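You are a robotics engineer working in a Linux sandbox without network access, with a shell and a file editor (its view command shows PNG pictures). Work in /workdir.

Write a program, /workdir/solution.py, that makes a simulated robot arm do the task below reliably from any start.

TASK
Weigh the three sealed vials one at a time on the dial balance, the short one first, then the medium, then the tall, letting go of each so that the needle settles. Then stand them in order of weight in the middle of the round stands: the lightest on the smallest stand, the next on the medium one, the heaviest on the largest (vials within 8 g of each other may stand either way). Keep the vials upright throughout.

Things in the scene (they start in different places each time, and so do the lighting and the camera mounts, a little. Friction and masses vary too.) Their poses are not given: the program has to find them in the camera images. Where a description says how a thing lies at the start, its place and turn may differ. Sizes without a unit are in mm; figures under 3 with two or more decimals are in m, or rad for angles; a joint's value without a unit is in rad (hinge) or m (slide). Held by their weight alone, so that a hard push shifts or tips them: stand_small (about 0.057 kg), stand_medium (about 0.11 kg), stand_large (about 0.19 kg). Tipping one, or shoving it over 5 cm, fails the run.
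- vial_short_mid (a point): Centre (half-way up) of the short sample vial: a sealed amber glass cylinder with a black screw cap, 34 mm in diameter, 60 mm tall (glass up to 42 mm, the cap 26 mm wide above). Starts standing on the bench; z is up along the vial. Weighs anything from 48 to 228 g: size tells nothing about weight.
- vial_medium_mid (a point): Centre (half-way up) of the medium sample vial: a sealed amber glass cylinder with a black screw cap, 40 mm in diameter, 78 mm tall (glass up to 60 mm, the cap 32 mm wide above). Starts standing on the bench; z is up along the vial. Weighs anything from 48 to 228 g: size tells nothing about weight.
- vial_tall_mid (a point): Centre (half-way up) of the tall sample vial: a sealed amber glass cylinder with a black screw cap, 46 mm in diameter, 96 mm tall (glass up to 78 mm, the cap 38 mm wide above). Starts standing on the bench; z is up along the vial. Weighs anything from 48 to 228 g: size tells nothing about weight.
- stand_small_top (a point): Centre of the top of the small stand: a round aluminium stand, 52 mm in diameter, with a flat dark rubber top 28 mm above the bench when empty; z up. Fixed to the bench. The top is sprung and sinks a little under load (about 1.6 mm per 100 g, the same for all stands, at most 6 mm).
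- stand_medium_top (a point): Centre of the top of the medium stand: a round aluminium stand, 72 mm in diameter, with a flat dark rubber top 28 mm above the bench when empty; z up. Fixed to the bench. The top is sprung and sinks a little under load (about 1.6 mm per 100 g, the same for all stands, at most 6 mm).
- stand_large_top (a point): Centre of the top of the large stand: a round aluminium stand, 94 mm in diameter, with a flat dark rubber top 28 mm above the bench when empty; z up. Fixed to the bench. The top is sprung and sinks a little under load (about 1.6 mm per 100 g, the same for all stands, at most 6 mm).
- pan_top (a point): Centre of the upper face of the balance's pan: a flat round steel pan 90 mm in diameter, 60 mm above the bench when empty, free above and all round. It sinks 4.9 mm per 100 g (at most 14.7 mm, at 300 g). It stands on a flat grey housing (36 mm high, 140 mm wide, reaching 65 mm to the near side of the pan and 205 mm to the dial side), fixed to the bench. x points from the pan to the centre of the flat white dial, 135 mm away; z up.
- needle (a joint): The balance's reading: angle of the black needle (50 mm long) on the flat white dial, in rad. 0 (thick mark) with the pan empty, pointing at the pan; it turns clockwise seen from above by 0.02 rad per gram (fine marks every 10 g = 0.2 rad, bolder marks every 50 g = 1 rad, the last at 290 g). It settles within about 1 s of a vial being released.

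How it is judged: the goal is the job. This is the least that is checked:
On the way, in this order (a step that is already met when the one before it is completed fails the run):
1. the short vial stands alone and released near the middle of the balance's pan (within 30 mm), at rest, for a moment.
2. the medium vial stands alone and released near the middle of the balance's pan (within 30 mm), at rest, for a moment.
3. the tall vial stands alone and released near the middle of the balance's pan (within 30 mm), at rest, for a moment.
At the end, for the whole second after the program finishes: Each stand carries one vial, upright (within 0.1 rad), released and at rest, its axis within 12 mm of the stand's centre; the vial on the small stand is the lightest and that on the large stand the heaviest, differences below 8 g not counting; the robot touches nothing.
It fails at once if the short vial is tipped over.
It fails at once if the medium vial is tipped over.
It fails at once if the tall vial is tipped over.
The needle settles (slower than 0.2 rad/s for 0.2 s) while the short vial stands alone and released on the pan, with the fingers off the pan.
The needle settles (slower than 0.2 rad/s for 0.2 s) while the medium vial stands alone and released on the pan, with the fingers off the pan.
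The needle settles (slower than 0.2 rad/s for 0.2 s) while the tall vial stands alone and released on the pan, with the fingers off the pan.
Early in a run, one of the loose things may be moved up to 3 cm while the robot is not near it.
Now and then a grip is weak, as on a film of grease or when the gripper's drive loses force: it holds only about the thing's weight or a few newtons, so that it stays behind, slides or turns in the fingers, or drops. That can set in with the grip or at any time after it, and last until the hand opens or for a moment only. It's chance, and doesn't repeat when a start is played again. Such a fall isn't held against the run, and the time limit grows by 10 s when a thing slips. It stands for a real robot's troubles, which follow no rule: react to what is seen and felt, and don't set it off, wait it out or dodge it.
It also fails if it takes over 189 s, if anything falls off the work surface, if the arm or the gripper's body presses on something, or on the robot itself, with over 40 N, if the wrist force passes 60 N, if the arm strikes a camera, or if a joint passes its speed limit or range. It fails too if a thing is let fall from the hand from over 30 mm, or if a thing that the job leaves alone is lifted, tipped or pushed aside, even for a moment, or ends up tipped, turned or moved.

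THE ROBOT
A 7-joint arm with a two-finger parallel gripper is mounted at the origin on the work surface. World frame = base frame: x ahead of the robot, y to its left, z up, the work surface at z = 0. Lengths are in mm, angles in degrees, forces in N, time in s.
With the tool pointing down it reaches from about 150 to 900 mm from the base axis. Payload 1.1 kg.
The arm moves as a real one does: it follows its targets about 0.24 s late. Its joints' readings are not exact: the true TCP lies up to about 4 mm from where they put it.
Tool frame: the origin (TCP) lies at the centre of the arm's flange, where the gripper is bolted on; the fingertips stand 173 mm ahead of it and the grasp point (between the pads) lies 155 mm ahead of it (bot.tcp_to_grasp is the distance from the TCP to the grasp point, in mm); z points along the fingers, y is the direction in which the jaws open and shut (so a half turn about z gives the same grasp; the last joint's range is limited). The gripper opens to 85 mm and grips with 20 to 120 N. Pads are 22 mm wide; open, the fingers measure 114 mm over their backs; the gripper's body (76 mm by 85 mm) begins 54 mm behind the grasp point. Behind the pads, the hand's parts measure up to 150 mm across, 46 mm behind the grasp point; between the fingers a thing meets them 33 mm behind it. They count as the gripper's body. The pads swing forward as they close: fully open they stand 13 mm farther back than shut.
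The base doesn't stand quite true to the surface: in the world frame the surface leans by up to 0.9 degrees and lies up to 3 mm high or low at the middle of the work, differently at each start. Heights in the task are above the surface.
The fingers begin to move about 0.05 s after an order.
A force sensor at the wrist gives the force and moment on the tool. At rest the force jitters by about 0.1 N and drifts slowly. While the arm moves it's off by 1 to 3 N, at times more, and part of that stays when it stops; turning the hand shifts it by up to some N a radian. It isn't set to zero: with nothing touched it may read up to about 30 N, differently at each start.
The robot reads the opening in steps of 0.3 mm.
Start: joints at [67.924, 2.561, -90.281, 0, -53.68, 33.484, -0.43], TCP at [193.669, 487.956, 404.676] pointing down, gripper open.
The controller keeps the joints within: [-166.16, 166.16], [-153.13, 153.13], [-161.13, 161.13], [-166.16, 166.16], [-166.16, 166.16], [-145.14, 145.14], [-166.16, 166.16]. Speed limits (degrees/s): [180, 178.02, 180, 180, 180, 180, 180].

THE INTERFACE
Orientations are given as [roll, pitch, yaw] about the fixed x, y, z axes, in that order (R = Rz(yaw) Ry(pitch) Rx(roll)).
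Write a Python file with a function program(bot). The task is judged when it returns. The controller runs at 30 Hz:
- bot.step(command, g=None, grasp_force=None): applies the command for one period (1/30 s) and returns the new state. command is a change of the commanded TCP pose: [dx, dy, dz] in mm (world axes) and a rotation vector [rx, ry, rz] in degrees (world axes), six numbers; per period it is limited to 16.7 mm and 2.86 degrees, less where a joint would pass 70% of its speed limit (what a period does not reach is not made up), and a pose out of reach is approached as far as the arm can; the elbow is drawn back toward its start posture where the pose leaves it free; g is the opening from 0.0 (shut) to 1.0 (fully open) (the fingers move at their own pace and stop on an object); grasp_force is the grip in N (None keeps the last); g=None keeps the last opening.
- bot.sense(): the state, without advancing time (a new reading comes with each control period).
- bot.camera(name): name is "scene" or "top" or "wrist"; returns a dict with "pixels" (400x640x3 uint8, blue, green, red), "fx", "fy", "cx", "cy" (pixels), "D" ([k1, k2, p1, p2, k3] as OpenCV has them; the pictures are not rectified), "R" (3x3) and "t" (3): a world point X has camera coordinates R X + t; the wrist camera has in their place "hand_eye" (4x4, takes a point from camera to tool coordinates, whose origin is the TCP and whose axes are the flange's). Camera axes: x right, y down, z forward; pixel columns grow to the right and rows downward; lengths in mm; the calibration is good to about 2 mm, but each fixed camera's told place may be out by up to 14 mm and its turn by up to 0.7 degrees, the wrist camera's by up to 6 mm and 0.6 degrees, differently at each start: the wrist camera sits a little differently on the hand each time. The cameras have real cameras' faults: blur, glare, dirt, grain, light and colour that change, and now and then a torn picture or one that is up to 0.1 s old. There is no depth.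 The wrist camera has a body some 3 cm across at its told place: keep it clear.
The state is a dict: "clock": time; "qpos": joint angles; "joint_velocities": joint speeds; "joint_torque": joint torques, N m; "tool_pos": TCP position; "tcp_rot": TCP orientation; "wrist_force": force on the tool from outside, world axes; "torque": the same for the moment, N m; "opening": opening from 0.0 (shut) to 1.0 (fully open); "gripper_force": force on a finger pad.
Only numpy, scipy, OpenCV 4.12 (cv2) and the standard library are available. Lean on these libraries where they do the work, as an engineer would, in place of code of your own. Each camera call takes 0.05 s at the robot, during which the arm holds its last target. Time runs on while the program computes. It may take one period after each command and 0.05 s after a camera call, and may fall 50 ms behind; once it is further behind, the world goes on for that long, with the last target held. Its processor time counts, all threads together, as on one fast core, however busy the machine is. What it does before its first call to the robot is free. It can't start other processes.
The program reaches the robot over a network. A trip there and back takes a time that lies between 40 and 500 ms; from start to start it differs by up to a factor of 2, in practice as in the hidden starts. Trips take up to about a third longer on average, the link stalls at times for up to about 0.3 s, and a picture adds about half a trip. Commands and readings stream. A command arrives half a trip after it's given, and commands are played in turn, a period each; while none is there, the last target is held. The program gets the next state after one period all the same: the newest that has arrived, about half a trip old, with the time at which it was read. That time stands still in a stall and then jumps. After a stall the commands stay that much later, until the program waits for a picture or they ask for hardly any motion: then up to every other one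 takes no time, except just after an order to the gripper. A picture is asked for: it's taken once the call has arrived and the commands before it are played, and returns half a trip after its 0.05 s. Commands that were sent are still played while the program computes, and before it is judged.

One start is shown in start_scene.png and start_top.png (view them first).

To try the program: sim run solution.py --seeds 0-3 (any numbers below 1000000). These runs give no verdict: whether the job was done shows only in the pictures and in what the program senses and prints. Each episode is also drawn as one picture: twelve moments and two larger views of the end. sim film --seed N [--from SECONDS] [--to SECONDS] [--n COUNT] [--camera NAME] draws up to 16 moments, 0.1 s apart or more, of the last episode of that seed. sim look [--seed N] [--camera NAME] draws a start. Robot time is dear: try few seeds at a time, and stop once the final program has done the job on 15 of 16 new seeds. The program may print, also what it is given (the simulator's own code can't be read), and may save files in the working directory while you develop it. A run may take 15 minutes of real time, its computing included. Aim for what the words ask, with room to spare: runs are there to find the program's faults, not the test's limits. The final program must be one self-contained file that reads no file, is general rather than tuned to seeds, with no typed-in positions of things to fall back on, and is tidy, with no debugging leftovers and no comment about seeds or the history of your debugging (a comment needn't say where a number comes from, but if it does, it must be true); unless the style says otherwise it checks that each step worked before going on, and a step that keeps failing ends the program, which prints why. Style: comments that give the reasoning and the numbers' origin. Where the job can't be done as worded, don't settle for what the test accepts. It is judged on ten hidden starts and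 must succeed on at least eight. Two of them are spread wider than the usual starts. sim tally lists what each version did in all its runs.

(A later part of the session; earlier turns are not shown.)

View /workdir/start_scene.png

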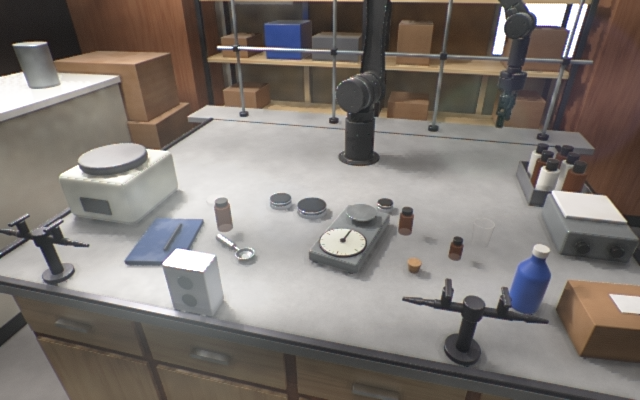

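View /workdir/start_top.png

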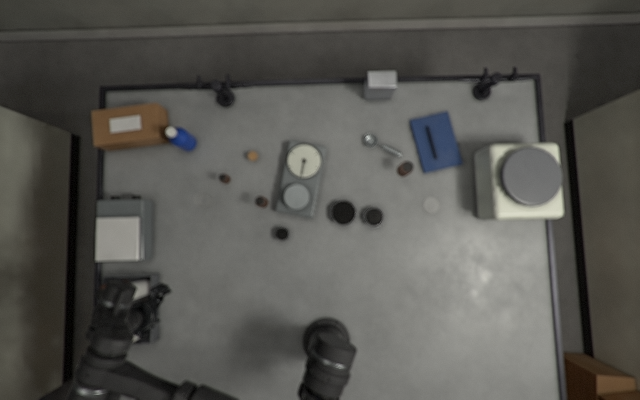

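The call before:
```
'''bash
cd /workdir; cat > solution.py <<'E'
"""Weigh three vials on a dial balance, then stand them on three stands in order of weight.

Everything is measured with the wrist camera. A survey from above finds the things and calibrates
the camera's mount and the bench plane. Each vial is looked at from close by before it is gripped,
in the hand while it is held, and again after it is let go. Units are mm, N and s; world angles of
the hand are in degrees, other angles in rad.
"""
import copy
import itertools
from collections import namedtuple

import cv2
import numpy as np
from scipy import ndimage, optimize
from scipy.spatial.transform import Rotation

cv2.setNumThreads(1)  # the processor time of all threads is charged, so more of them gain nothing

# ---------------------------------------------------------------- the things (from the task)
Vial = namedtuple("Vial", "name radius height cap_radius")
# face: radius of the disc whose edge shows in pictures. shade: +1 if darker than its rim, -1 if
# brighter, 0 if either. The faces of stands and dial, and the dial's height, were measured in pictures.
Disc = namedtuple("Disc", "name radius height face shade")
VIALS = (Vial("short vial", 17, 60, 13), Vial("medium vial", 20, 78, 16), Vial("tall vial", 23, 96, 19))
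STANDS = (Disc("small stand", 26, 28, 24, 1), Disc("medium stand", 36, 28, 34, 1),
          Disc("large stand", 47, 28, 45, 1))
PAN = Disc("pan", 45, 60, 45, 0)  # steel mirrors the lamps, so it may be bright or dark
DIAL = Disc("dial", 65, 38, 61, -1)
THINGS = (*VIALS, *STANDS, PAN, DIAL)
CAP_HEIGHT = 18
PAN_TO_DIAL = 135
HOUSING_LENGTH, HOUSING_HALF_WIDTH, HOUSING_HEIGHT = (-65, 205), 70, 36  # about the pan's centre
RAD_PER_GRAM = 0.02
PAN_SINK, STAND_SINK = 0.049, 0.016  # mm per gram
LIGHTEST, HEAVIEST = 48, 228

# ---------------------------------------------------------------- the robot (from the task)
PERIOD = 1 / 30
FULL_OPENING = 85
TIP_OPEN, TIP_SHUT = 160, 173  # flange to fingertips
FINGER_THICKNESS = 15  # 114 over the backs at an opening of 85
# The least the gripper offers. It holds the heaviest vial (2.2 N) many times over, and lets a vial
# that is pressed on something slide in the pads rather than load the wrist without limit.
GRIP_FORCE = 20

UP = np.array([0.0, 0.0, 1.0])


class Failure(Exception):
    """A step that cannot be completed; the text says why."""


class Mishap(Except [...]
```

View /workdir/z.png

```text
data/r19934_7249.pkl [-2.87 -1.84 -1.81] {'short vial': [0.59, 0.61, 0.59], 'medium vial': [0.63, 0.52, 0.51], 'tall vial': [0.66, 0.53], 'small stand': [0.72, 0.64, 0.78, 0.75, 0.84], 'medium stand': [0.66, 0.67, 0.68, 0.73], 'large stand': [0.73], 'dial': [0.89, 0.95, 0.93], 'pan': [0.78, 0.74, 0.9, 0.89, 0.59, 0.82]} 6.046954870223999
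6.352609157562256
data/r19951_7250.pkl [ 1.5  -2.27  4.75] {'short vial': [0.55, 0.54], 'medium vial': [0.59, 0.6, 0.66, 0.68], 'tall vial': [0.55], 'small stand': [0.78, 0.79, 0.72, 0.78], 'medium stand': [0.82, 0.69, 0.69], 'large stand': [0.69, 0.68], 'dial': [0.91, 0.92, 0.93], 'pan': [0.82, 0.86, 0.74, 0.85, 0.88, 0.85]} 1.823446273803711
1.9379358291625977
data/s2485_10292.pkl [3.43 3.61 1.8 ] {'short vial': [0.47], 'medium vial': [0.56, 0.67, 0.59], 'tall vial': [0.54, 0.53, 0.57], 'small stand': [0.71, 0.73], 'medium stand': [0.8, 0.79, 0.81], 'large stand': [0.73], 'dial': [0.91, 0.94, 0.91, 0.9], 'pan': [0.81, 0.89, 0.81, 0.85, 0.71]} 1.2315115928649902
1.347205400466919
data/s2487_13645.pkl [ 6.13 -1.12 -0.23] {'short vial': [0.53, 0.64], 'medium vial': [0.61, 0.6, 0.57], 'tall vial': [0.55, 0.64, 0.51, 0.62], 'small stand': [0.76, 0.74, 0.72], 'medium stand': [0.76], 'large stand': [0.8, 0.79], 'dial': [0.95, 0.93], 'pan': [0.6, 0.63, 0.89, 0.62, 0.61]} 1.1090803146362305
1.227747917175293
data/s2490_13932.pkl [ 1.01 -0.45  3.14] {'short vial': [0.52, 0.57], 'medium vial': [0.62, 0.49], 'tall vial': [0.51], 'small stand': [0.7, 0.71], 'medium stand': [0.7, 0.8, 0.8], 'large stand': [0.79], 'dial': [0.95, 0.88, 0.72], 'pan': [0.67, 0.76, 0.71]} 1.2019784450531006
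1.3105580806732178
data/s2491_10240.pkl [ 0.24 -0.5  -3.73] {'short vial': [0.52], 'medium vial': [0.63, 0.57], 'tall vial': [0.67], 'small stand': [0.79, 0.78], 'medium stand': [0.82], 'large stand': [0.81, 0.75, 0.72, 0.78], 'dial': [0.94, 0.94], 'pan': [0.82, 0.54, 0.58, 0.71]} 1.0079736709594727
1.1288950443267822
data/r19934_7249.pkl [-2.87 -1.84 -1.81] {'short vial': [0.59, 0.61, 0.59], 'medium vial': [0.63, 0.52, 0.51], 'tall vial': [0.66, 0.53], 'small stand': [0.72, 0.64, 0.78, 0.75, 0.84], 'medium stand': [0.66, 0.67, 0.68, 0.73], 'large stand': [0.73], 'dial': [0.89, 0.95, 0.93], 'pan': [0.78, 0.74, 0.9, 0.89, 0.59, 0.82]} 2.1292803287506104
2.235748291015625
7 short vial [-0.06  0.12 -0.44] [-0.01  0.37  0.57] | off [-0.31  0.46  2.48] 0.42 | wrong [-6.31  0.45 18.09] [-0.05  0.32] 0.2
8 short vial [ 0.13  0.1  -0.39] [-0.01  0.36  0.57] | off [-0.18  0.22  1.97] 0.4 | wrong [-0.93  0.35  5.  ] [0.1  0.39] 0.2
9 short vial [ 0.34  0.13 -0.92] [0.   0.34 0.57] | off [-0.5   0.29  2.64] 0.45 | wrong [-1.09  0.36  5.25] [0.11 0.43] 0.21
12 short vial [0.15 0.2  0.33] [-0.01  0.41  0.59] | off [-0.77  0.24  3.65] 0.42 | wrong [-1.3   0.32  5.87] [0.1  0.41] 0.21
13 short vial [0.22 0.03 0.48] [0.   0.34 0.59] | off [-0.92  0.33  3.79] 0.44 | wrong [-1.5   0.42  6.26] [0.1  0.44] 0.24
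14 short vial [0.28 0.16 0.29] [-0.01  0.38  0.59] | off [-0.97  0.34  4.  ] 0.39 | wrong [-1.6   0.39  6.55] [0.1  0.38] 0.26
16 medium vial [-0.59 -0.18  1.8 ] [-0.    0.4   0.62] | off [0.06 0.28 0.64] 0.43 | wrong [-2.84  0.35  8.85] [-0.05  0.34] 0.24
17 medium vial [-0.16 -0.09  0.89] [0.   0.4  0.59] | off [-0.08  0.21  1.09] 0.46 | wrong [-3.28  0.34 10.52] [-0.05  0.39] 0.24
18 medium vial [-0.11 -0.12  0.51] [-0.    0.38  0.59] | off [-0.17  0.25  1.5 ] 0.47 | wrong [4.62 0.47 2.31] [0.13 0.31] 0.24
21 medium vial [ 0.04 -0.17  1.44] [0.   0.38 0.61] | off [0.19 0.29 0.54] 0.44 | wrong [-4.32  0.33 13.92] [-0.04  0.34] 0.21
22 medium vial [ 0.01 -0.1   1.68] [0.01 0.4  0.61] | off [ 0.29  0.19 -0.08] 0.45 | wrong [-2.79  0.29  8.88] [-0.05  0.39] 0.21
23 medium vial [-0.  -0.2  1.5] [0.   0.38 0.62] | off [0.1  0.28 0.61] 0.43 | wrong [-3.2   0.43 10.42] [-0.05  0.34] 0.22
25 tall vial [ 0.48 -0.17  0.73] [0.01 0.34 0.61] | off [ 0.51 -0.09 -1.49] 0.38 | wrong [-2.88  0.48 10.29] [-0.03  0.35] 0.21
26 tall vial [ 0.6  -0.17  0.19] [-0.    0.39  0.59] | off [ 0.57 -0.09 -1.43] 0.42 | wrong [-2.4   0.35  9.08] [-0.04  0.37] 0.22
27 tall vial [ 0.69 -0.23  0.  ] [0.01 0.38 0.6 ] | off [ 0.63 -0.02 -1.83] 0.43 | wrong [-2.57  0.49  9.47] [-0.04  0.4 ] 0.21
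31 tall vial [-0.17 -0.1   1.71] [-0.    0.39  0.6 ] | off [ 0.84 -0.08 -2.35] 0.43 | wrong [-2.55  0.41  9.49] [-0.04  0.36] 0.21
32 tall vial [-0.16 -0.18  2.16] [0.01 0.37 0.62] | off [ 0.87 -0.04 -2.71] 0.43 | wrong [-2.54  0.45  9.27] [-0.04  0.37] 0.22
33 tall vial [1.1  0.01 0.79] [0.02 0.46 0.61] | off [-1.19  0.11  5.63] 0.39 | wrong [-3.9   0.16 15.44] [-0.03  0.33] 0.23
37 medium vial [-0.83 -0.16  2.21] [0.   0.37 0.62] | off [0.07 0.33 0.74] 0.43 | wrong [-2.02  0.16  6.01] [-0.06  0.37] 0.22
38 medium vial [-0.29 -0.14  0.86] [0.   0.37 0.6 ] | off [-0.12  0.25  1.26] 0.44 | wrong [-3.01  0.33  9.51] [-0.05  0.38] 0.21
39 medium vial [ 7.21 -0.15 -1.31] [0.03 0.28 0.6 ] | off [-7.32  0.41  3.51] 0.42 | wrong [-10.64   0.32  13.24] [-0.04  0.35] 0.23
43 short vial [-0.17  0.14  0.07] [0.   0.32 0.58] | off [0.26 0.06 0.62] 0.33 | wrong [-2.84  0.4   5.66] [-0.09  0.31] 0.21
44 short vial [ 0.02  0.14 -0.26] [0.   0.35 0.58] | off [-0.23 -0.01  1.72] 0.39 | wrong [-5.29  0.29 14.51] [-0.06  0.3 ] 0.2
45 short vial [-0.12  0.09 -0.18] [0.   0.31 0.57] | off [-0.43  0.28  2.12] 0.4 | wrong [-10.59   0.16   0.27] [-0.15  0.32] 0.22
data/r19951_7250.pkl [ 1.5  -2.27  4.75] {'short vial': [0.55, 0.54], 'medium vial': [0.59, 0.6, 0.66, 0.68], 'tall vial': [0.55], 'small stand': [0.78, 0.79, 0.72, 0.78], 'medium stand': [0.82, 0.69, 0.69], 'large stand': [0.69, 0.68], 'dial': [0.91, 0.92, 0.93], 'pan': [0.82, 0.86, 0.74, 0.85, 0.88, 0.85]} 3.4615938663482666
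3.578866481781006
7 short vial [-0.69  0.11 -0.95] [0.   0.52 0.62] | off [-0.86  0.16  3.11] 0.44 | wrong [-1.48  0.31  5.37] [0.08 0.43] 0.21
8 short vial [-0.76  0.11 -0.71] [0.   0.52 0.64] | off [-0.98  0.29  3.54] 0.45 | wrong [-2.48  0.05  4.79] [-0.12  0.34] 0.21
9 short vial [-0.57  0.1  -0.85] [0.   0.49 0.64] | off [-0.73  0.13  2.62] 0.49 | wrong [-4.58  0.18  9.93] [-0.12  0.25] 0.22
12 short vial [-2.63  0.11  1.71] [0.   0.49 0.65] | off [-0.71  0.16  2.54] 0.47 | wrong [11.92  0.29  0.17] [0.29 0.23] 0.21
13 short vial [-2.66  0.13  1.82] [0.   0.49 0.65] | off [-0.67  0.12  2.53] 0.48 | wrong [-2.89  0.09  5.61] [-0.13  0.25] 0.21
14 short vial [-2.69  0.1   1.67] [-0.    0.52  0.65] | off [-0.55  0.19  2.43] 0.43 | wrong [10.14  0.39  1.96] [0.29 0.23] 0.23
16 medium vial [-0.7   0.09 -0.37] [-0.    0.53  0.63] | off [-0.33  0.08  1.9 ] 0.49 | wrong [6.2  0.19 1.92] [0.13 0.29] 0.24
17 medium vial [-0.56  0.07 -0.46] [-0.    0.53  0.63] | off [-0.43  0.07  2.09] 0.5 | wrong [-5.3  -0.09 15.09] [-0.06  0.28] 0.26
18 medium vial [-0.58  0.01 -0.27] [-0.    0.47  0.63] | off [-0.34  0.08  1.84] 0.48 | wrong [-5.47 -0.06 15.37] [-0.06  0.27] 0.24
21 medium vial [-1.38  0.02  0.89] [-0.    0.48  0.64] | off [-0.44  0.09  2.03] 0.5 | wrong [-20.13  -0.01  -4.68] [-0.31  0.29] 0.22
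22 medium vial [-1.37 -0.01  0.82] [-0.    0.48  0.64] | off [-0.36  0.12  1.87] 0.48 | wrong [-5.26  0.   14.68] [-0.07  0.27] 0.22
23 medium vial [-1.3   0.08  0.49] [-0.01  0.56  0.63] | off [-0.48  0.07  2.18] 0.51 | wrong [-5.35 -0.09 14.85] [-0.07  0.3 ] 0.22
25 tall vial [-0.26  0.02 -1.19] [0.01 0.49 0.62] | off [-0.15  0.    0.9 ] 0.5 | wrong [-4.86  0.07 16.14] [-0.04  0.27] 0.21
26 tall vial [-0.27 -0.1  -0.89] [0.   0.41 0.63] | off [-0.08  0.11  0.79] 0.47 | wrong [-3.89  0.22 13.06] [-0.05  0.3 ] 0.22
27 tall vial [-0.06 -0.1  -1.6 ] [-0.    0.49  0.63] | off [-0.17  0.09  1.15] 0.51 | wrong [-4.46  0.1  14.91] [-0.05  0.28] 0.22
31 tall vial [-0.07 -0.12  1.15] [0.01 0.49 0.66] | off [-0.05  0.11  0.44] 0.53 | wrong [-3.78  0.06 12.35] [-0.05  0.28] 0.22
32 tall vial [-0.07 -0.06  0.88] [-0.    0.52  0.65] | off [-0.01  0.01  0.75] 0.5 | wrong [-3.74  0.01 12.74] [-0.05  0.3 ] 0.22
33 tall vial [0.25 0.08 1.34] [0.02 0.37 0.65] | off [-0.13 -0.11  0.95] 0.37 | wrong [13.96  0.11 -0.9 ] [0.18 0.3 ] 0.21
37 medium vial [-0.87  0.06 -0.46] [-0.    0.53  0.62] | off [-0.39  0.06  2.01] 0.51 | wrong [-5.23 -0.   14.97] [-0.06  0.28] 0.21
38 medium vial [-0.79  0.04 -0.48] [-0.    0.52  0.62] | off [-0.44  0.09  2.13] 0.47 | wrong [6.43 0.29 1.87] [0.13 0.28] 0.21
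39 medium vial [-0.79  0.1  -0.77] [-0.01  0.37  0.61] | off [-0.45  0.17  2.76] 0.36 | wrong [6.63 0.25 2.11] [0.14 0.28] 0.21
43 short vial [-1.35  0.07 -1.  ] [-0.    0.52  0.64] | off [-0.5   0.18  2.17] 0.46 | wrong [10.17  0.55  2.5 ] [0.3  0.24] 0.21
44 short vial [-1.45  0.11 -0.65] [-0.    0.51  0.63] | off [-0.65  0.22  2.65] 0.45 | wrong [9.76 0.5  2.36] [0.29 0.22] 0.21
45 short vial [-1.2   0.19 -0.19] [0.01 0.32 0.64] | off [-0.96  0.32  3.39] 0.42 | wrong [14.06  0.4  -0.01] [0.37 0.34] 0.21
```

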